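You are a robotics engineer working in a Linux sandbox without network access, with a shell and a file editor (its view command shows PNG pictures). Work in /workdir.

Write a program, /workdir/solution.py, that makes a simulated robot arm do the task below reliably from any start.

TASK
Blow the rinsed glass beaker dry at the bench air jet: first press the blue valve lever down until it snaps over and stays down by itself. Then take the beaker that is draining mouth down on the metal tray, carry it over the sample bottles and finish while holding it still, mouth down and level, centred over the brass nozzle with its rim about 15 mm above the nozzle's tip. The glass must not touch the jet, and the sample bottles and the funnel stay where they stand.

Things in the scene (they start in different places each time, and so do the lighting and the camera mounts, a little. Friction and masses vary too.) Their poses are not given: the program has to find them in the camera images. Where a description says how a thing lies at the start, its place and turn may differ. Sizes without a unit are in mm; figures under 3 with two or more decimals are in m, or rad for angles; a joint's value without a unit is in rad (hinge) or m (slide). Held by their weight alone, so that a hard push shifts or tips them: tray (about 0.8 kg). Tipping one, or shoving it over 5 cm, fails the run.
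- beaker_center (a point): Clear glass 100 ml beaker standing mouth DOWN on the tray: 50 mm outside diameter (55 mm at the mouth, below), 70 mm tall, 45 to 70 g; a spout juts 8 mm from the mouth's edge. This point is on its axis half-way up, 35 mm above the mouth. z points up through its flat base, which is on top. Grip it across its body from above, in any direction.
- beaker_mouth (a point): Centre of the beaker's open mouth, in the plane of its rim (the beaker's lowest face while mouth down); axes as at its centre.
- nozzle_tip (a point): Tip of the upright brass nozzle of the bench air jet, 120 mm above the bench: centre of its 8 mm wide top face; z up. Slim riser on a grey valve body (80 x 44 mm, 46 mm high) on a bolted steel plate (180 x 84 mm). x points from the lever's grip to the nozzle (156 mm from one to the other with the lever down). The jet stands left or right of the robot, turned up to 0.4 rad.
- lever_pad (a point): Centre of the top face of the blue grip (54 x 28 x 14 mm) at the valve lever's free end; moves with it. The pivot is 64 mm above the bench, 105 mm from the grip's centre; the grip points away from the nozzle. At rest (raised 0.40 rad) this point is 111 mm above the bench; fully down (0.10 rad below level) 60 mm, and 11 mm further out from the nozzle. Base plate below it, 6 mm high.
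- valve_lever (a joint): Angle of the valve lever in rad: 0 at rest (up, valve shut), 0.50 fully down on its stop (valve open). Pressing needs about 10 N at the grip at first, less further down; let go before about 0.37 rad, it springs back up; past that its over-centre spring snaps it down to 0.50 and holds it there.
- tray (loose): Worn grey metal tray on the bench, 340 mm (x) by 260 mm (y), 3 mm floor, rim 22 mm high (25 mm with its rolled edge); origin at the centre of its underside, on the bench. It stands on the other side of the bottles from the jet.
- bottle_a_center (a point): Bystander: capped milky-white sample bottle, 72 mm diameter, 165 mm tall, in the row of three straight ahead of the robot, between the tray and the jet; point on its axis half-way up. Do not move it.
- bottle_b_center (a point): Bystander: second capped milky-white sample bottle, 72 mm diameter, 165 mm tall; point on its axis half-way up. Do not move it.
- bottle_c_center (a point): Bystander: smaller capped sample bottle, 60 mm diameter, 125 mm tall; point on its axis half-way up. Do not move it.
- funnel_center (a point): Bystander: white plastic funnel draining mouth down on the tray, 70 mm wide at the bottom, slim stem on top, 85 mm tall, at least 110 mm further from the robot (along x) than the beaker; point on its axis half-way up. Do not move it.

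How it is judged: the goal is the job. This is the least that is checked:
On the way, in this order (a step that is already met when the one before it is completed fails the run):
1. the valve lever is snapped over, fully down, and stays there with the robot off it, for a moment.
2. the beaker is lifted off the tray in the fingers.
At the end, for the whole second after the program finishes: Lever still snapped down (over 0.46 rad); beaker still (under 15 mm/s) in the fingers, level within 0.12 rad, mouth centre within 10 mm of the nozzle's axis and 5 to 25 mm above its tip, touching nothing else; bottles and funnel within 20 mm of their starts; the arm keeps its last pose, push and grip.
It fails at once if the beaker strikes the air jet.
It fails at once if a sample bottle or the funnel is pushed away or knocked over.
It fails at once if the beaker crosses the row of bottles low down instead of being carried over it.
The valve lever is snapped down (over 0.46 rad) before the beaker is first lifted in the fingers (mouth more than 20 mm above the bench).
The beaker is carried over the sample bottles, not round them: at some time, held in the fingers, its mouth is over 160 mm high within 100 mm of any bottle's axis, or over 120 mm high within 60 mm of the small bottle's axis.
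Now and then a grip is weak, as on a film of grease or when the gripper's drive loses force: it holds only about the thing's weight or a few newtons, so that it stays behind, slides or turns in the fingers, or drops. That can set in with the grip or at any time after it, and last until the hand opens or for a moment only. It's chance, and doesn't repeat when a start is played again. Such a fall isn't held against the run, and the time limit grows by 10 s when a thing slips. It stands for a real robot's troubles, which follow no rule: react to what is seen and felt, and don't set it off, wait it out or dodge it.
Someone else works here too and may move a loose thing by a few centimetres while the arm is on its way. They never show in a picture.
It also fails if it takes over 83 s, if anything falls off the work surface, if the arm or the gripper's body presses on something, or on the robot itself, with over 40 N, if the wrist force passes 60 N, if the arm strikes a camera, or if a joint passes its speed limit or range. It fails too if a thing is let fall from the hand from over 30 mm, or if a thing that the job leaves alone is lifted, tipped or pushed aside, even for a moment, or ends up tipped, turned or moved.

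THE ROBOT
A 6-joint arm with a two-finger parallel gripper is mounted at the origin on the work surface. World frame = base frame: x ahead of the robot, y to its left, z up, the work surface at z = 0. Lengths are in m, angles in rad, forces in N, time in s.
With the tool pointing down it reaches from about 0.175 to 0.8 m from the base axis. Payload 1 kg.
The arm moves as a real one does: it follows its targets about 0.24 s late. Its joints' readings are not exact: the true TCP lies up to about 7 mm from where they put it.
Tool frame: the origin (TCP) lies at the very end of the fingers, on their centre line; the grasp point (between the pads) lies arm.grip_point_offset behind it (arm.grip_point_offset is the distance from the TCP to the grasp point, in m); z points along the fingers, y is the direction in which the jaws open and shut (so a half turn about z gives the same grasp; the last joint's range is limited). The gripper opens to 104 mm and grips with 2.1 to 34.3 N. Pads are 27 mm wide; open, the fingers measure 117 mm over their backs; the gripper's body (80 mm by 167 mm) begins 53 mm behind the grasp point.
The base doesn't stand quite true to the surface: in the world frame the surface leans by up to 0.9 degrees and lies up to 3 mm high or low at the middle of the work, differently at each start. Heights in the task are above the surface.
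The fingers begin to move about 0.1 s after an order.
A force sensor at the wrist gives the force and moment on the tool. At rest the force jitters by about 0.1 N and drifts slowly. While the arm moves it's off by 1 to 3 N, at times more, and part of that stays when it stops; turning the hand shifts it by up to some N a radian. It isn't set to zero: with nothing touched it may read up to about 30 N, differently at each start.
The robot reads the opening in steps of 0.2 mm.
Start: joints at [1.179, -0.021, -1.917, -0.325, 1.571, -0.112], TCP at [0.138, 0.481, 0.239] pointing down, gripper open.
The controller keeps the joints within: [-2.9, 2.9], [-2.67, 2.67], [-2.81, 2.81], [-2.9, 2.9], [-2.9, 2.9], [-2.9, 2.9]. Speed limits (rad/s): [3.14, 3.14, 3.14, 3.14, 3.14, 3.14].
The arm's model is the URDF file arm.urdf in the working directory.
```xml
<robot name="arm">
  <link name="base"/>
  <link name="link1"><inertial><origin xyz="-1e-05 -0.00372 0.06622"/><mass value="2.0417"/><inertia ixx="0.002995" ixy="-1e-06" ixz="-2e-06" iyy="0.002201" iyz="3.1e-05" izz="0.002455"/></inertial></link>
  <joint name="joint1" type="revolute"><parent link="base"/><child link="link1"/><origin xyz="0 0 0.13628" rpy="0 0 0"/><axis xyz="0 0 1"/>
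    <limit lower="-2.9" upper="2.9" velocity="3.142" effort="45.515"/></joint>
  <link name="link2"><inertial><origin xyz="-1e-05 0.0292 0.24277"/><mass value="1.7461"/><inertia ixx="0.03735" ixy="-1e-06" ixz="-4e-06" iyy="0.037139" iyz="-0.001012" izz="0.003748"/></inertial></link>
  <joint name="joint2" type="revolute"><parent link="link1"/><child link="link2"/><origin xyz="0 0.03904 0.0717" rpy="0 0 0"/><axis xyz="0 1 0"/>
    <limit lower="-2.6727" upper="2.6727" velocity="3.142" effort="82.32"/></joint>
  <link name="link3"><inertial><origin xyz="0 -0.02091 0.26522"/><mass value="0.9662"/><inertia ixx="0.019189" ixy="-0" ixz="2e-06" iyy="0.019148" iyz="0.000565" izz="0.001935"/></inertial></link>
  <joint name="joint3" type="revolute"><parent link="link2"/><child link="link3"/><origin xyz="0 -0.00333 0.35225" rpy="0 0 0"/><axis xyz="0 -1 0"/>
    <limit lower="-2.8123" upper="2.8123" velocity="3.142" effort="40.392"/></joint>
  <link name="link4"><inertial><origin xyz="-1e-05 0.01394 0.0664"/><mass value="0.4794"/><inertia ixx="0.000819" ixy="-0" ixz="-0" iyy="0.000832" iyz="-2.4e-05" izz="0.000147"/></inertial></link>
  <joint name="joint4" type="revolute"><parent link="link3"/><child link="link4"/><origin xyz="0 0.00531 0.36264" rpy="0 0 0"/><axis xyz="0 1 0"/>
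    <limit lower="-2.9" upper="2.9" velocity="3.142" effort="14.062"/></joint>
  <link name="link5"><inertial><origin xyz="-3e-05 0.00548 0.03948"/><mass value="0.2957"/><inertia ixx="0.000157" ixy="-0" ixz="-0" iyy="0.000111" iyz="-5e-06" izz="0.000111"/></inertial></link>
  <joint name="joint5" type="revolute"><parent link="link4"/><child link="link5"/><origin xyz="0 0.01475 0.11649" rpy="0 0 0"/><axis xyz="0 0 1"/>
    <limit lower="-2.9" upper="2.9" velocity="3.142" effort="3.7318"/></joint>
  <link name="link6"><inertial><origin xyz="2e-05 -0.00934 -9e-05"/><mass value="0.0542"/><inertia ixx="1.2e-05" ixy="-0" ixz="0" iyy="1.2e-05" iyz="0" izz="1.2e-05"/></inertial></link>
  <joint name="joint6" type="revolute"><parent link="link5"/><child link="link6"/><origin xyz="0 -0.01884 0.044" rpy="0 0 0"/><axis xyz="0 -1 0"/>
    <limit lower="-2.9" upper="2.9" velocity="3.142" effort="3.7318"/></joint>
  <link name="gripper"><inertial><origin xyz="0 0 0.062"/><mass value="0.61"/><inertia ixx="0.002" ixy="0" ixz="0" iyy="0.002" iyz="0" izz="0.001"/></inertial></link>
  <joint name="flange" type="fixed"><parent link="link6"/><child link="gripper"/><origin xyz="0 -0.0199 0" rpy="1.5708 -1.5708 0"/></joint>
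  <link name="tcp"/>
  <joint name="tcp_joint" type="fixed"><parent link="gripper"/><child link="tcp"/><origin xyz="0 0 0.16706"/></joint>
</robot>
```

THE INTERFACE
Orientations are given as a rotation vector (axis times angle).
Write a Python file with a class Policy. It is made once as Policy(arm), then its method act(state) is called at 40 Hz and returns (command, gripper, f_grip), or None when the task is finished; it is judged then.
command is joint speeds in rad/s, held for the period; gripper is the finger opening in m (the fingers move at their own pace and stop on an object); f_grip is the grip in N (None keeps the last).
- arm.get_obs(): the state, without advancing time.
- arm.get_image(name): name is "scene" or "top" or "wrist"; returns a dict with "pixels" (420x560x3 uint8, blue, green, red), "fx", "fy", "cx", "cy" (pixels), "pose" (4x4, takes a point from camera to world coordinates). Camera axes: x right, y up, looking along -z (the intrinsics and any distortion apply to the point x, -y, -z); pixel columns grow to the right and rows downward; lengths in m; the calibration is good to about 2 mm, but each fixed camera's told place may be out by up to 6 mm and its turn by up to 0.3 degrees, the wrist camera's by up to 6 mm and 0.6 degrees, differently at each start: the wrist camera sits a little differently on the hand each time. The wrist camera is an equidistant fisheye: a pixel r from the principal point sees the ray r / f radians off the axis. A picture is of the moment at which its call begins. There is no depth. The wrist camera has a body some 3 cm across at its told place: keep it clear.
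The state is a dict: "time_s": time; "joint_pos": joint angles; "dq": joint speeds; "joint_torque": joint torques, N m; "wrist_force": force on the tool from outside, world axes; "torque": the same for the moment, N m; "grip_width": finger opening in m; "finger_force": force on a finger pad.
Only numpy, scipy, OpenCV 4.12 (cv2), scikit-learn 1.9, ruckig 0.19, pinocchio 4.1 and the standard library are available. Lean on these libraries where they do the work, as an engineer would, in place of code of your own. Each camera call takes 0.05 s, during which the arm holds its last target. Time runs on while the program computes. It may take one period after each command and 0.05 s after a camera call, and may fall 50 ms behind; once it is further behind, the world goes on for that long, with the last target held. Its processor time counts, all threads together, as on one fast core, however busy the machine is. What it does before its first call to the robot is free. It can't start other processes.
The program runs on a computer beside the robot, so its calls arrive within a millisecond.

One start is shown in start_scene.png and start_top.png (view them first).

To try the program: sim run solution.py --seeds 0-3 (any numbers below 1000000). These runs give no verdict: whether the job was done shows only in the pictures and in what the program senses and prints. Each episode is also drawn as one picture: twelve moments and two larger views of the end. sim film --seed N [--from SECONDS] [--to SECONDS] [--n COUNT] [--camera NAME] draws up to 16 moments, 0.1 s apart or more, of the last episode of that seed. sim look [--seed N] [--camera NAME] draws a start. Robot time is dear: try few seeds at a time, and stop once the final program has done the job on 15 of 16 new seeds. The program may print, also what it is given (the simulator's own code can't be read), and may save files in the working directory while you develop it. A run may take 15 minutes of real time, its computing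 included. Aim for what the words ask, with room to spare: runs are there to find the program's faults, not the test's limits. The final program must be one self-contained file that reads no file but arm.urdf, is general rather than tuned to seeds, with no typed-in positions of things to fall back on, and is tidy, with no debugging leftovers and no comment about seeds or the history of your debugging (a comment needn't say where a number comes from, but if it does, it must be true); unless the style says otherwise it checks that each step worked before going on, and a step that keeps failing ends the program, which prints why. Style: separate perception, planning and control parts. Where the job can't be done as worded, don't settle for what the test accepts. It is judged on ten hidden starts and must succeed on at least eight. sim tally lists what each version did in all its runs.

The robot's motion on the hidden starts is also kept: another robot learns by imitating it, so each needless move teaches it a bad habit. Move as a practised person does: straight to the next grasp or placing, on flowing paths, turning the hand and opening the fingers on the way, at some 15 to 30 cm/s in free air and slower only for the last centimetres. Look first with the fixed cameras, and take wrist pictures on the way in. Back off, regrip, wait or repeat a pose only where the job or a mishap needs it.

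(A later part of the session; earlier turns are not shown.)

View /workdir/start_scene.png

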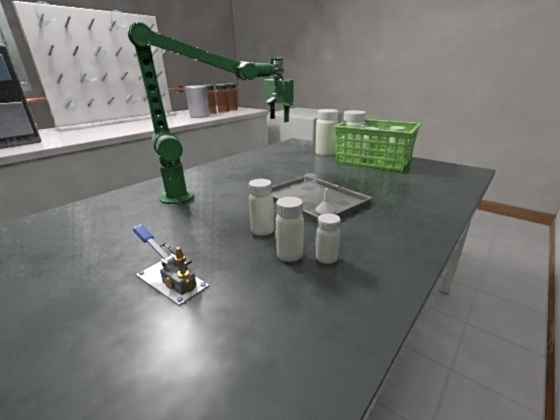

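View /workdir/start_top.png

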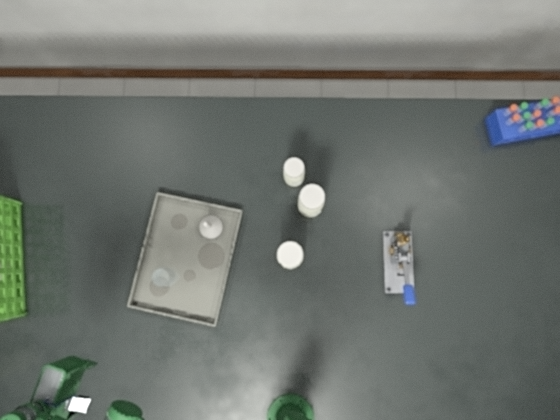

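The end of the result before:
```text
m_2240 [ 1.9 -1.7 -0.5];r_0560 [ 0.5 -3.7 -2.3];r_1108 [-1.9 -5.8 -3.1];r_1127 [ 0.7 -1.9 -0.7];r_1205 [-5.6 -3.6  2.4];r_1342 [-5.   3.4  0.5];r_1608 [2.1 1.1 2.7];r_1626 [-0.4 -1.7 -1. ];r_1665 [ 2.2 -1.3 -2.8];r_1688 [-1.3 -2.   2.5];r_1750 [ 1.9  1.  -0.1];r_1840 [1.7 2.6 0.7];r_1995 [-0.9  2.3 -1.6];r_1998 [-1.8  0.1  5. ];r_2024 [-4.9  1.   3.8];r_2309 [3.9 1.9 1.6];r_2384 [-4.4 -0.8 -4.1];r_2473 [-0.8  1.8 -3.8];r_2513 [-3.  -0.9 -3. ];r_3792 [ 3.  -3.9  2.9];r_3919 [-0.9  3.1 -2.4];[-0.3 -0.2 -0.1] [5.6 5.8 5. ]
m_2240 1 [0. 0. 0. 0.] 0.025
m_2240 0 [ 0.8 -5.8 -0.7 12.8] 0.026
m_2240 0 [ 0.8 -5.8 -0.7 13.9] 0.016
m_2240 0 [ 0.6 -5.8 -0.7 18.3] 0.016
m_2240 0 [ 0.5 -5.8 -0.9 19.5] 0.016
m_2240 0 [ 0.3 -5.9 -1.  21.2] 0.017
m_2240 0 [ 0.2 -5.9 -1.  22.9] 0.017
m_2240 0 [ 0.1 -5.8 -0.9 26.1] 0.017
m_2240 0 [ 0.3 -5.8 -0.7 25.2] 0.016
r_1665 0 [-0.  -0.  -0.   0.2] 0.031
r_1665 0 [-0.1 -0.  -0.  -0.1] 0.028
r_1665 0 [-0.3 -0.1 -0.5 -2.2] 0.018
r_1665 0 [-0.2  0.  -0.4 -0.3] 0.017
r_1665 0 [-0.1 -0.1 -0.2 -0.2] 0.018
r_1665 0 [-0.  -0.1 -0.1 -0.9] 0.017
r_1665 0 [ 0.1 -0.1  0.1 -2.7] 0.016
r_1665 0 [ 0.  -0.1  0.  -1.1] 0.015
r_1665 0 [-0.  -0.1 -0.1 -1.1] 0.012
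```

```bash
cd /workdir; sed -n '1,/^# -* control/p' solution.py | head -c 29000
```

```bash
cd /workdir; (cat dev/drop.py; echo "PLAN={0:('blip',.25),2240:('weak',-.03),1108:('open',-.07),2513:('open',-.10)}") > dev/tmp.py; sim run dev/tmp.py --seeds 12,15,104,16 | grep -v -e printed: -e drawn; awk 'length>125' solution.py
```

```text
"""Open the bench air jet's valve, then hold the rinsed beaker mouth down over its nozzle.

Perception turns pictures into poses, planning turns poses into collision-free strokes, control
follows the strokes and reads the senses; Policy strings them together and checks every step.

A pose is (x, y, z, yaw, pitch). The hand frame has its origin at the TCP, x towards the wrist
camera, y along the jaws' travel and z up the fingers. The beaker frame has its origin at the
centre of the mouth and z towards the base.
"""
from collections import deque, namedtuple
from functools import cached_property

import cv2
import numpy as np
import pinocchio as pin
import ruckig
from scipy.optimize import least_squares

cv2.setNumThreads(1)

DT = 0.025

PAD_HEIGHT = 0.0115                                             # of the grasp point above the TCP
BEAKER_RADIUS, BEAKER_HEIGHT = 0.025, 0.070
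TRAY_HALF, TRAY_FLOOR, TRAY_RIM = np.array([0.170, 0.130]), 0.003, 0.025
FUNNEL_RADIUS, FUNNEL_HEIGHT = 0.035, 0.085
BOTTLE_RADIUS, BOTTLE_HEIGHT = 0.036, 0.165
NOZZLE_HEIGHT, NOZZLE_GAP = 0.120, 0.015
LEVER_PIVOT = np.array([-0.0508, 0.0, 0.064 - NOZZLE_HEIGHT])   # from the nozzle tip, jet axes
LEVER_LENGTH, LEVER_RAISED, LEVER_DOWN = 0.105, 0.40, 0.50
LEVER_GRIP_HALF = np.array([0.027, 0.014, 0.007])

Post = namedtuple("Post", "x y radius height")                  # an upright cylinder on the bench


class StepFailed(Exception):
    """A step cannot be completed; the message says why."""


def frame(pose):
    """4x4 transform of a pose."""
    x, y, z, yaw, pitch = pose
    cy, sy, cp, sp = np.cos(yaw), np.sin(yaw), np.cos(pitch), np.sin(pitch)
    return np.array([[cy * cp, -sy, cy * sp, x], [sy * cp, cy, sy * sp, y], [-sp, 0, cp, z], [0, 0, 0, 1]])


def carry(transform, points):
    """Points taken through a 4x4 transform."""
    return points @ transform[:3, :3].T + transform[:3, 3]


def circle(angles):
    """Horizontal unit vectors at the given angles."""
    return np.stack([np.cos(angles), np.sin(angles), np.zeros_like(angles)], -1)


def square_grid(reach, step):
    """Horizontal offsets covering a square."""
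    ticks = np.arange(-reach, reach + step / 2, step)
    return np.stack(np.meshgrid(ticks, ticks, [0.0]), -1).reshape(-1, 3)


# ------------------------------------------------------------------------------------ perception

MIN_SUPPORT = 0.40                  # share of the beaker's edges that must be found to trust a fit


class View:
    """One calibrated picture and the colour features taken from it."""

    LOG = np.log(np.arange(256, dtype=np.float32) + 4)

    def __init__(self, image, pose, fisheye):
        self.pixels, self.pose, self.fisheye = image["pixels"], pose, fisheye
        self.focal = np.array([image["fx"], -image["fy"]])
        self.centre = np.array([image["cx"], image["cy"]])
        self.eye = pose[:3, 3]

    def project(self, points):
        """Pixels of world points; single-precision points stay single."""
        kind = points.dtype
        x, y, z = (self.pose[:3, :3].T.astype(kind) @ (points.reshape(-1, 3) - self.eye.astype(kind)).T)
        if self.fisheye:
            off_axis = np.sqrt(x * x + y * y) + 1e-9
            scale = np.arctan2(off_axis, -z) / off_axis
        else:
            scale = -1 / z
        (fx, fy), (cx, cy) = self.focal.tolist(), self.centre.tolist()
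        return np.stack([cx + fx * scale * x, cy + fy * scale * y], -1).reshape(*points.shape[:-1], 2)

    def shows(self, pixels, margin=5):
        return np.all((pixels > margin) & (pixels < np.array(self.pixels.shape[1::-1]) - margin), -1)

    def ray(self, pixel):
        """World direction seen by a pixel."""
        d = (np.asarray(pixel) - self.centre) / self.focal
        r = np.linalg.norm(d) + 1e-9
        return self.pose[:3, :3] @ (np.r_[d * np.sin(r) / r, -np.cos(r)] if self.fisheye else np.r_[d, -1])

    def at_height(self, pixel, z):
        ray = self.ray(pixel)
        return self.eye + ray * (z - self.eye[2]) / ray[2]

    @staticmethod
    def read(feature, pixels):
        """A feature image's values at an (n, m, 2) array of pixels."""
        return cv2.remap(feature, pixels.astype(np.float32), None, cv2.INTER_LINEAR, borderMode=cv2.BORDER_REPLICATE)

    def sample(self, feature, points):
        return self.read(feature, self.project(points.astype(np.float32)))

    def mix(self, blue, green, red, blur=0.0):
        """Weighted sum of the log colour channels; weights adding up to zero ignore the shading."""
        mixed = cv2.transform(self.logs, np.array([[blue, green, red]], np.float32))
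        return cv2.GaussianBlur(mixed, (0, 0), blur) if blur else mixed

    @cached_property
    def logs(self):
        return cv2.LUT(self.pixels, self.LOG)

    @cached_property
    def brightness(self):
        return self.mix(1 / 3, 1 / 3, 1 / 3)

    @cached_property
    def tint(self):
        """High for the bench, low for the tray and the bottles, lowest for brass."""
        return self.mix(0.5, 0.5, -1, blur=0.8)

    @cached_property
    def glass(self):
        """Rises with each layer of glass, which is cooler than the tray and lighter than the bench."""
        return self.mix(0.54, 0.54, -0.96, blur=0.9)

    @cached_property
    def blue(self):
        return self.mix(1, 0, -1, blur=0.7) > 0.33

    @cached_property
    def robot(self):
        """1 on and next to the robot's green paint."""
        green = self.mix(-0.5, 1, -0.5, blur=0.7) > 0.12
        return cv2.dilate(green.astype(np.uint8), np.ones((5, 5), np.uint8)).astype(np.float32)


def wrist_mount_shift(view, hand, opening):
    """Hand-frame error of the wrist camera's told place, from where it sees the open fingertips."""
    tips = np.array([[0.012, side * (opening / 2 + 0.0053), 0.0] for side in (1, -1)])
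    # Glare adds to all colours alike, so the paint is told by its excess of green, not by a ratio.
    green = cv2.GaussianBlur(view.pixels @ np.array([-0.5, 1, -0.5], np.float32), (0, 0), 0.7)
    seen = []
    for column, row in view.project(carry(hand, tips)).astype(int) - 30:
        window = green[row:row + 60, column:column + 60]
        ground, paint = np.percentile(window, [50, 98])
        if paint - ground < 5:
            raise StepFailed("the wrist camera does not see the fingers")
        _, labels, stats, _ = cv2.connectedComponentsWithStats((window > 0.6 * ground + 0.4 * paint).astype(np.uint8))
        rows, columns = np.nonzero(labels == 1 + stats[1:, cv2.CC_STAT_AREA].argmax())
        end = rows <= rows.min() + 2
        seen.append([column + columns[end].mean(), row + rows[end].mean()])

    def misfit(shift):
        return np.r_[(view.project(carry(hand, tips - shift)) - seen).ravel() / 0.5, shift / 0.004]

    return np.clip(least_squares(misfit, np.zeros(3), x_scale=0.001).x, -0.009, 0.009)


class Jet:
    """The air jet: nozzle tip and heading, refined by sight and touch."""

    FIRST_CONTACT = 0.007           # the fingertips' edge meets the sloping grip this far above its middle

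    def __init__(self, tip, yaw):
        self.first_guess, self.tip, self.yaw = np.array(tip), np.array(tip), yaw
        self.grip_sightings, self.tip_sightings, self.tip_confirmed = [], [], False

    @staticmethod
    def grip_frame(tip, yaw, angle):
        """Frame at the middle of the blue grip, with the lever at the given angle."""
        lever = frame([*tip, yaw, 0]) @ frame([*LEVER_PIVOT, 0, LEVER_RAISED - angle])
        return lever @ frame([-LEVER_LENGTH, 0, 0, 0, 0])

    def pad(self, angle, outward=0.0):
        """A point on the grip's top face."""
        return carry(self.grip_frame(self.tip, self.yaw, angle), np.array([-outward, 0, LEVER_GRIP_HALF[2]]))

    def nozzle_post(self):
        return Post(*self.tip[:2], 0.015, self.tip[2])

    def valve_posts(self):
        """The valve body and the lowered lever."""
        line = self.tip[:2] - np.array([0.0, 0.04, 0.08, 0.12, 0.16])[:, None] * circle(self.yaw)[:2]
        return [Post(*at, 0.028, 0.075) for at in line[:3]] + [Post(*at, 0.015, 0.062) for at in line[3:]]

    def grip_outline(self, view, angle):
        corners = np.stack(np.meshgrid(*[[-1, 1]] * 3), -1).reshape(-1, 3) * LEVER_GRIP_HALF
        pixels = view.project(carry(self.grip_frame(self.tip, self.yaw, angle), corners))
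        mask = np.zeros(view.blue.shape, np.uint8)
        cv2.fillConvexPoly(mask, cv2.convexHull(np.round(pixels * 8).astype(np.int32)), 1, shift=3)
        return mask > 0

    def see_grip(self, view):
        """Centre of the raised grip's blue patch, or None unless it is wholly in sight."""
        expected = self.grip_outline(view, 0.0)
        _, labels, stats, centres = cv2.connectedComponentsWithStats(view.blue.astype(np.uint8))
        touched = labels[expected & view.blue]
        if not len(touched):
            return None
        patch = np.bincount(touched).argmax()
        left, top, width, height, area = stats[patch]
        inside = min(left, top) > 0 and left + width < labels.shape[1] and top + height < labels.shape[0]
        if inside and 0.7 < area / expected.sum() < 1.3 and view.robot[labels == patch].mean() < 0.01:
            return centres[patch]
        return None

    def see_tip(self, view, reach):
        """Pixel of the nozzle's dark bore in its bright brass ring, or None."""
        if not view.shows(view.project(self.tip), margin=30):
            return None
        red, brass = view.mix(0, 0, 1), view.mix(-1, 0, 1)
        spokes = circle(np.arange(12) * np.pi / 6)

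        def ring_score(places):
            places = places[:, None]
            ring = view.sample(red, places + 0.003 * spokes)
            bore = view.sample(red, places + 0.0007 * spokes[::3]).mean(1)
            around = view.sample(red, places + 0.0055 * spokes).mean(1)
            colour = view.sample(brass, places + 0.003 * spokes).min(1)
            level = ring.mean(1)
            contrast = np.minimum(level - ring.std(1) - bore, 2 * (level - around) + 0.1)
            return contrast * np.clip(colour / 0.12, 0, 1)

        places = self.tip + square_grid(reach, 0.0008)
        score = ring_score(places)
        best = places[score.argmax()]
        rival = score[np.linalg.norm(places - best, axis=1) > 0.004].max()
        places = best + square_grid(0.0008, 0.0002)
        score = ring_score(places)
        return view.project(places[score.argmax()]) if score.max() > max(0.05, 1.5 * rival) else None

    def observe_grip(self, view):
        """Refine the jet's place from a wrist picture of the raised lever."""
        pixel = self.see_grip(view)
        if pixel is None:
            return
        self.grip_sightings.append((view, pixel))

        def misfit(tip):
            grip = self.grip_frame(tip, self.yaw, 0.0)[:3, 3]
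            return np.concatenate([(tip - self.first_guess) / [0.010, 0.010, 0.004]]
                                  + [(seen.project(grip) - at) / 2.0 for seen, at in self.grip_sightings])

        self.tip = least_squares(misfit, self.tip, ftol=1e-3).x

    def feel_grip(self, z):
        """Correct the height from where the fingertips first met the raised grip."""
        self.tip = self.tip + [0, 0, np.clip(z - self.FIRST_CONTACT - self.pad(0.0)[2], -0.012, 0.012)]

    def observe_tip(self, view):
        """Sight the tip from above. Sightings count once two of them agree."""
        pixel = self.see_tip(view, 0.008 if self.tip_confirmed else 0.018)
        if pixel is None:
            return
        self.tip_sightings.append(view.at_height(pixel, self.tip[2]))
        agreeing = [tip for tip in self.tip_sightings if np.linalg.norm(tip - self.tip_sightings[-1]) < 0.003]
        if len(agreeing) > max(1, len(self.tip_sightings) / 3):
            self.tip, self.tip_confirmed = np.mean(agreeing[-3:], 0), True

    def see_lever(self, view):
        """The lever angle, at rest or on its stop, that explains the blue patch; None if neither does."""
        shapes = {angle: self.grip_outline(view, angle) for angle in (0.0, LEVER_DOWN)}
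        clear = view.robot == 0
        near = cv2.dilate(np.logical_or(*shapes.values()).astype(np.uint8), np.ones((15, 15), np.uint8)) > 0
        blue = view.blue & near & clear
        overlap = {angle: (shape & blue).sum() / max((shape & clear | blue).sum(), 1) for angle, shape in shapes.items()}
        best = max(overlap, key=overlap.get)
        return best if overlap[best] > 0.5 else None


class Outline:
    """The beaker's visible edges from one viewpoint, in the beaker frame.

    points lie on the edges, along runs with them, and outward crosses them, square to the line of
    sight, towards the side with fewer layers of glass.
    """

    BASE, HEEL, RIM = 0.0227, 0.0665, 0.027     # the flat base's radius, the heel's height, the rim's radius

    def __init__(self, view, beaker, density=1):
        eye = carry(np.linalg.inv(beaker), view.eye)
        towards = np.arctan2(eye[1], eye[0])
        half = np.arccos(min(BEAKER_RADIUS / (np.hypot(eye[0], eye[1]) + 1e-9), 1.0))
        up = np.array([0.0, 0.0, 1.0])

        def arc(middle, span, count, radius, height, sense=1):
            spokes = circle(middle + np.linspace(-span, span, count * density))
            return radius * spokes + height * up, np.cross(up, spokes), sense * spokes

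        sides = circle(towards + np.repeat([-half, half], 5 * density))
        heights = np.tile(np.linspace(0.016, 0.060, 5 * density), 2)[:, None]
        edges = [(BEAKER_RADIUS * sides + heights * up, np.tile(up, (len(sides), 1)), sides),
                 arc(towards, half, 13, self.RIM, 0.0),
                 arc(towards + np.pi, 0.9, 9, self.RIM, 0.0, -np.sign(eye[2])),
                 arc(towards, 1.1, 11, self.BASE, BEAKER_HEIGHT)]
        if eye[2] > BEAKER_HEIGHT:
            edges.append(arc(towards + np.pi, 1.6, 17, BEAKER_RADIUS, self.HEEL))
        self.points, self.along, rough = (np.vstack(part) for part in zip(*edges))
        if eye[2] < 0:
            rough[len(sides):len(sides) + 13 * density] *= -1
        outward = np.cross(self.along, self.points - eye)
        outward *= np.sign(np.sum(outward * rough, 1, keepdims=True))
        self.outward = outward / (np.linalg.norm(outward, axis=1, keepdims=True) + 1e-12)


def edge_scores(view, feature, points, outward, band):
    """For each row of edge points, how much of it has the feature higher on the inner side (-1 to 1)."""
    step = view.sample(feature, points - band * outward) - view.sample(feature, points + band * outward)
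    return np.tanh(step / 0.012).mean(1)


def beaker_scores(view, feature, beaker, offsets, band):
    """Edge scores of the beaker (a 4x4 transform) shifted by each of the offsets."""
    outline = Outline(view, beaker)
    points = carry(beaker, outline.points).astype(np.float32) + offsets[:, None].astype(np.float32)
    outward = (outline.outward @ beaker[:3, :3].T).astype(np.float32)
    return edge_scores(view, feature, points, outward, band)


def fit_beaker(view, feature, place, start, spread, reaches):
    """Fit the beaker's edges to a picture.

    place maps parameters to the beaker's 4x4 transform; spread is how far they may stray from the
    start. Returns the parameters and the share of the unhidden edge points that agree with them.
    """
    params, support = np.array(start, float), 0.0
    for reach in reaches:
        beaker = place(params)
        outline = Outline(view, beaker, density=2)
        pixels = view.project(carry(beaker, outline.points))
        normal = view.project(carry(beaker, outline.points + 1e-4 * outline.outward)) - pixels
        normal /= np.linalg.norm(normal, axis=1, keepdims=True) + 1e-12
        tangent = normal[:, ::-1] * [1, -1]

        across = np.arange(-reach - 1, reach + 1.1, 0.25)
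        line = pixels[:, None] + across[:, None] * normal[:, None]
        profile = np.mean([view.read(feature, line + k * tangent[:, None]) for k in (-3, -1.5, 0, 1.5, 3)], 0)
        fall = profile[:, :-8] - profile[:, 8:]
        peak = fall.argmax(1)
        shown = view.shows(pixels) & (view.read(view.robot, line).max(1) == 0)
        found = shown & (fall.max(1) > 0.002) & (peak > 0) & (peak < fall.shape[1] - 1)
        if found.sum() < 20:
            return params, 0.0
        edges = (pixels + across[4:-4][peak, None] * normal)[found]

        def gaps(p):
            return np.sum((view.project(carry(place(p), outline.points[found])) - edges) * normal[found], 1)

        def misfit(step):
            return np.r_[gaps(params + step * spread), (params - start) / spread + step]

        params = params + spread * least_squares(misfit, 0 * spread, loss="cauchy", f_scale=0.8, ftol=1e-3).x
        support = np.sum(np.abs(gaps(params)) < 1.3) / max(shown.sum(), 0.7 * len(shown))
    return params, support


def see_beaker(view, guesses, reach, on_tray):
    """Pose of the resting beaker, at most reach from one of the guessed poses, or None."""
    feature = view.tint if on_tray else view.glass

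    def best_of(pose, offsets, band):
        scores = beaker_scores(view, feature, frame(pose), offsets, band) - 2 * np.linalg.norm(offsets, axis=1)
        return scores.max(), pose + np.r_[offsets[scores.argmax()], 0, 0]

    rough = sorted((best_of(guess, square_grid(reach, 0.003), 0.003) for guess in guesses), key=lambda found: -found[0])
    fits = []
    for _, pose in rough[:8]:
        sight = (view.eye - pose[:3]) / (view.eye[2] - pose[2])
        nearby = square_grid(0.006, 0.0015) + np.linspace(-0.009, 0.009, 7)[:, None, None] * sight
        start = best_of(pose, nearby.reshape(-1, 3), 0.001)[1]
        free = 5 if quarter_turns(start) == 1 else 3
        spread = np.array([0.005, 0.005, 0.004, 0.15, 0.04])[:free]
        params, support = fit_beaker(view, feature, lambda p: frame(np.r_[p, start[free:]]),
                                     start[:free], spread, (4, 3))
        fits.append((support, np.r_[params, start[free:]]))
    support, pose = max(fits, key=lambda fit: fit[0])
    return pose if support > MIN_SUPPORT else None


def resting_poses(middle, floor):
    """Every way the beaker can rest with its middle at this spot: mouth down, mouth up or lying."""
    poses = [np.r_[middle, floor, 0, 0], np.r_[middle, floor + BEAKER_HEIGHT, 0, np.pi]]
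    for yaw in np.arange(-12, 12) * np.pi / 12:
        mouth = middle - BEAKER_HEIGHT / 2 * circle(yaw)[:2]
        poses.append(np.r_[mouth, floor + Outline.RIM, yaw, np.pi / 2 + 0.03])
    return poses


def quarter_turns(beaker):
    """0 for a beaker standing mouth down, 1 for one on its side, 2 for one standing mouth up."""
    return round(beaker[4] / (np.pi / 2))


class Held:
    """Where the beaker sits in the hand, followed in the wrist pictures."""

    def __init__(self, transform):
        self.gripped = transform
        self.slip = np.zeros(4)         # across, along the jaws and up the beaker; turn about the pads
        self.slides, self.misses = deque([0.0], maxlen=4), 0

    def after(self, slip):
        axes, pads = self.gripped[:3, :3], np.array([0, 0, PAD_HEIGHT])
        return frame([*(pads + axes @ slip[:3]), 0, slip[3]]) @ frame([*-pads, 0, 0]) @ self.gripped

    @property
    def transform(self):
        return self.after(self.slip)

    @property
    def slide(self):
        return -self.slip[2]

    @property
    def steady(self):
        return np.ptp(self.slides) < 0.002

    @property
    def tilt(self):
        return np.arctan2(self.transform[0, 2], self.transform[2, 2])

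    def observe(self, view, hand):
        """Update the slip from a wrist picture, or count a miss."""
        outline = Outline(view, hand @ self.transform, density=2)
        outward = (outline.outward @ (hand @ self.transform)[:3, :3].T).astype(np.float32)
        axes = hand[:3, :3] @ self.gripped[:3, :3]

        def best_of(shifts, turn):
            points = carry(hand @ self.after(self.slip + [0, 0, 0, turn]), outline.points).astype(np.float32)
            scores = edge_scores(view, view.glass, points + (shifts @ axes.T).astype(np.float32)[:, None], outward, 0.001)
            return scores.max(), np.r_[shifts[scores.argmax()], turn]

        slides = np.outer(np.arange(-20, 3), [0, 0, 0.0015])
        changes = [best_of(slides, turn) for turn in np.arange(-10, 11) * 0.03]
        if self.misses:
            changes.append(best_of(square_grid(0.012, 0.0015), 0.0))
        score, change = max(changes, key=lambda found: found[0])
        moved = score > best_of(np.zeros((1, 3)), 0.0)[0] + 0.1
        start = self.slip + change if moved else self.slip
        slip, support = fit_beaker(view, view.glass, lambda p: hand @ self.after(p), start,
                                   np.array([0.002, 0.001, 0.003, 0.03]), (4, 3) if moved else (3,))
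        if support < MIN_SUPPORT:
            self.misses += 1
            return
        self.slip, self.misses = slip if moved else (self.slip + slip) / 2, 0
        self.slides.append(self.slide)


class BenchMap:
    """The top picture resampled on a grid lying on the bench."""

    STEP, CORNER, HEIGHT = 0.003, np.array([0.10, -0.66]), 0.02

    def __init__(self, view):
        self.view = view
        x, y = np.meshgrid(np.arange(self.CORNER[0], 0.90, self.STEP), np.arange(self.CORNER[1], 0.66, self.STEP))
        self.pixels = view.project(np.stack([x, y, np.full_like(x, self.HEIGHT)], -1).astype(np.float32))
        self.tint = view.read(view.tint, self.pixels)
        self.tint -= np.median(self.tint)
        self.brightness = view.read(view.brightness, self.pixels)

    def point(self, cell, z):
        """The point at height z that shows at a (column, row) of the map."""
        on_map = np.r_[self.CORNER + self.STEP * np.asarray(cell), self.HEIGHT]
        return self.view.at_height(self.view.project(on_map), z)

    def blobs(self, mask):
        _, _, stats, centres = cv2.connectedComponentsWithStats(mask.astype(np.uint8))
        return zip(stats[1:, cv2.CC_STAT_AREA] * self.STEP ** 2, centres[1:])

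    def depth_inside(self, mask):
        return cv2.distanceTransform(mask.astype(np.uint8), cv2.DIST_L2, 5) * self.STEP

    def find_jet(self):
        """The jet is a grip-sized blue patch with a large brass patch at the right distance."""
        blue = self.view.read(self.view.blue.astype(np.float32), self.pixels) > 0.5
        grips = [self.point(cell, 0.105) for area, cell in self.blobs(blue) if 0.0010 < area < 0.0040]
        brass = [(area, self.point(cell, 0.058)) for area, cell in self.blobs(self.tint < -0.17)]
        pairs = [(area, (nozzle - grip)[:2], grip) for grip in grips for area, nozzle in brass
                 if 0.125 < np.linalg.norm((nozzle - grip)[:2]) < 0.175 and nozzle[0] - grip[0] > 0.10]
        if not pairs:
            raise StepFailed("the air jet is not in the top picture")
        _, heading, grip = max(pairs, key=lambda pair: pair[0])
        yaw = np.arctan2(heading[1], heading[0])
        tip = grip - Jet.grip_frame(np.zeros(3), yaw, 0.0)[:3, 3]
        return Jet([*tip[:2], NOZZLE_HEIGHT], yaw)

    def find_tray(self):
        """Pose of the tray: the widest warm patch."""
        warm = (self.tint < -0.03).astype(np.uint8)
        cv2.drawContours(warm, cv2.findContours(warm, cv2.RETR_EXTERNAL, cv2.CHAIN_APPROX_SIMPLE)[0], -1, 1, -1)
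        warm[[0, -1]] = warm[:, [0, -1]] = 0
        inset = 0.085
        cores = cv2.findContours((self.depth_inside(warm) > inset).astype(np.uint8),
                                 cv2.RETR_EXTERNAL, cv2.CHAIN_APPROX_SIMPLE)[0]
        if not cores:
            raise StepFailed("the tray is not in the top picture")
        centre, (width, height), degrees = cv2.minAreaRect(max(cores, key=cv2.contourArea))
        yaw = np.radians(degrees) + (np.pi / 2 if height > width else 0)
        return np.r_[self.point(centre, self.HEIGHT)[:2], 0, (yaw + np.pi / 2) % np.pi - np.pi / 2, 0]

    def find_bottles(self, tray, jet):
        """The three widest sharp-edged white patches ahead of the robot, each taken for a large bottle."""
        rows, columns = np.indices(self.tint.shape)
        cells = np.stack([columns, rows, 0 * rows], -1) * self.STEP + np.r_[self.CORNER, 0]
        on_tray = np.all(np.abs(carry(np.linalg.inv(frame(tray)), cells)[..., :2]) < TRAY_HALF - 0.005, -1)
        plate = np.abs(carry(np.linalg.inv(frame([*jet.tip, jet.yaw, 0])), cells)[..., :2] + [0.06, 0])
        in_row = (np.abs(cells[..., 1]) < 0.3) & (cells[..., 0] > 0.2) & ~on_tray & np.any(plate > [0.09, 0.04], -1)
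        stands_out = cv2.morphologyEx(self.brightness, cv2.MORPH_TOPHAT, np.ones((41, 41), np.uint8)) > 0.35
        lighter_than_tray = self.brightness > np.median(self.brightness[on_tray]) + 0.08
        depth = self.depth_inside(in_row & stands_out & lighter_than_tray & (self.tint < -0.025))
        bottles = []
        for _ in range(3):
            row, column = np.unravel_index(cv2.GaussianBlur(depth, (0, 0), 1.5).argmax(), depth.shape)
            if depth[row, column] < 0.018:
                raise StepFailed("fewer than three bottles are in the top picture")
            bottles.append(Post(*self.point((column, row), 0.75 * BOTTLE_HEIGHT)[:2], BOTTLE_RADIUS, BOTTLE_HEIGHT))
            cv2.circle(depth, (int(column), int(row)), int(0.05 / self.STEP), 0, -1)
        return bottles


def find_on_tray(view, tray):
    """The beaker's pose and the funnel's posts: the best-fitting pair with the funnel further out."""
    grid = square_grid(TRAY_HALF[0], 0.004)
    offsets = grid[np.all(np.abs(grid[:, :2]) < TRAY_HALF - 0.028, 1)] @ frame(tray)[:3, :3].T
    centre = np.r_[tray[:2], TRAY_FLOOR]
    places = centre + offsets
    spokes = circle(np.arange(16) * np.pi / 8)
    ring = places[:, None] + FUNNEL_RADIUS * spokes
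    inner, outer = (view.sample(view.brightness, ring + side * 0.005 * spokes) for side in (-1, 1))
    funnel_score = np.tanh((inner - outer) / 0.1).mean(1) + edge_scores(view, view.glass, ring, spokes, 0.005)
    beaker_score = beaker_scores(view, view.glass, frame([*centre, 0, 0]), offsets, 0.005)
    order = np.argsort(places[:, 0])
    best_nearer = np.r_[-9, np.maximum.accumulate(beaker_score[order])]
    nearer = np.searchsorted(places[order, 0], places[:, 0] - 0.04)
    funnel = places[(funnel_score + best_nearer[nearer]).argmax()]
    beaker_score[places[:, 0] > funnel[0] - 0.04] = -9
    cone, stem = Post(*funnel[:2], FUNNEL_RADIUS, FUNNEL_HEIGHT / 2), Post(*funnel[:2], 0.012, FUNNEL_HEIGHT)
    return np.r_[places[beaker_score.argmax()], 0, 0], [cone, stem]


def find_fallen(before, now, near):
    """Spots round a point where the top picture has gained a beaker-sized patch of glass, likeliest first."""
    gained = now.glass - before.glass
    gained[(now.robot > 0) | (before.robot > 0)] = np.nan
    places = np.r_[near, BEAKER_RADIUS] + square_grid(0.36, 0.005)
    places = places[(np.hypot(places[:, 0], places[:, 1]) > 0.30) & (places[:, 0] < 0.8)]
    spokes = circle(np.arange(16) * np.pi / 8)
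    inside = now.sample(gained, places[:, None] + 0.015 * spokes)
    outside = now.sample(gained, places[:, None] + 0.048 * spokes)
    score = np.nan_to_num(np.tanh((inside - outside) / 0.012) - np.tanh(np.abs(outside) / 0.03)).mean(1)
    spots = []
    while len(spots) < 3 and score.max() > 0.2:
        spots.append(places[score.argmax(), :2])
        score[np.linalg.norm(places[:, :2] - spots[-1], axis=1) < 0.06] = 0
    return spots


# -------------------------------------------------------------------------------------- planning

TRAVEL_SPEED, RISE_SPEED = 0.25, 0.18
CLEARANCE = 0.030
GRIP_DEPTH = 0.032                  # of the standing beaker's mouth below the TCP
GRIP_OPENING = 0.086
CARRY_HEIGHT = 0.205                # of the mouth, over the bottles


class Stroke:
    """A jerk-limited change of pose, from rest to rest."""

    def __init__(self, change, speed, start=0.0, duration=0.0):
        self.change, self.start = np.array(change, float), start
        length = max(np.linalg.norm(self.change[:3]), 0.25 * np.abs(self.change[3:]).max(), 1e-4)
        limits = ruckig.InputParameter(1)
        limits.target_position, limits.max_velocity = [length], [speed]
        limits.max_acceleration, limits.max_jerk = [0.8], [4.0]
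        profile = ruckig.Trajectory(1)
        ruckig.Ruckig(1).calculate(limits, profile)
        self.duration = max(duration, profile.duration)
        self.progress = np.array([profile.at_time(t)[0][0] for t in np.linspace(0, profile.duration, 120)]) / length

    @property
    def end(self):
        return self.start + self.duration

    def at(self, t):
        done = np.interp((t - self.start) / self.duration, np.linspace(0, 1, len(self.progress)), self.progress)
        return np.multiply.outer(done, self.change)


class Path:
    """The hand's course as a sum of strokes; overlapping strokes blend into one flowing move."""

    def __init__(self, pose):
        self.origin, self.strokes = np.array(pose, float), []
```

```text
seed 12: ran (43.46 s, 0.38 s of it while the program computed)
  peaks (forces smoothed over 0.04 s; joint_speed as a share of its limit): {'wrist_N': 11.17, 'joint_speed': 0.5}
    inject open 10.82 [ 0.501  0.252  0.101 -0.231  0.004]
    11.0 s: the grip on the beaker is weak; setting it down to grip it again.
    11.3 s: the fingers are empty; looking for the beaker.
    15.8 s: the beaker is not mouth down; setting it down to grip it again.
    24.2 s: the beaker is not in sight; looking for the beaker.
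    28.0 s: the beaker is not mouth down; setting it down to grip it again.
    mouth-tip mm [ 0.5  0.7 15.6] tilt 0.007 slip [ 0.1  0.  -0.1 -7.2] tipz 119.4 n 7 over True minF 20.0
    top->last beaker mm [-159. -413.] miss 0 force 20.0
    saved d_2513 end 41.94
seed 15: ran (30.14 s, 0.19 s of it while the program computed)
  peaks (forces smoothed over 0.04 s; joint_speed as a share of its limit): {'wrist_N': 13.65, 'joint_speed': 0.5}
    inject open 10.97 [0.378 0.243 0.072 0.57  0.003]
    11.2 s: the grip on the beaker is weak; setting it down to grip it again.
    11.4 s: the fingers are empty; looking for the beaker.
    15.8 s: the beaker is not mouth down; setting it down to grip it again.
    mouth-tip mm [ 0.3 -1.7 16.4] tilt 0.004 slip [ 0.6 -0.3  1.2  5. ] tipz 109.8 n 5 over True minF 19.9
    top->last beaker mm [ 102. -399.] miss 0 force 20.0
    saved d_1108 end 28.69
seed 104: ran (15.52 s)
  peaks (forces smoothed over 0.04 s; joint_speed as a share of its limit): {'wrist_N': 11.18, 'joint_speed': 0.21}
    inject weak 8.62 [ 0.518 -0.29   0.032 -0.517  0.005]
    8.7 s: the grip on the beaker is weak; setting it down to grip it again.
    mouth-tip mm [-0.7  0.2 15.2] tilt 0.013 slip [ 0.7  0.2  0.8 13.4] tipz 119.9 n 6 over True minF 20.0
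    top->last beaker mm [ 8. -1.] miss 0 force 20.0
    saved d_2240 end 14.07
seed 16: ran (13.1 s)
  peaks (forces smoothed over 0.04 s; joint_speed as a share of its limit): {'wrist_N': 10.29, 'joint_speed': 0.24}
    inject blip 10.4 [ 0.564  0.149  0.223  0.245 -0.   ]
    mouth-tip mm [-0.4 -0.4 15.7] tilt 0.012 slip [-0.4  0.  -2.2 12.2] tipz 118.9 n 6 over True minF 0.7
    top->last beaker mm [7. 3.] miss 0 force 34.0
    saved d_1665 end 11.65
4 run
```

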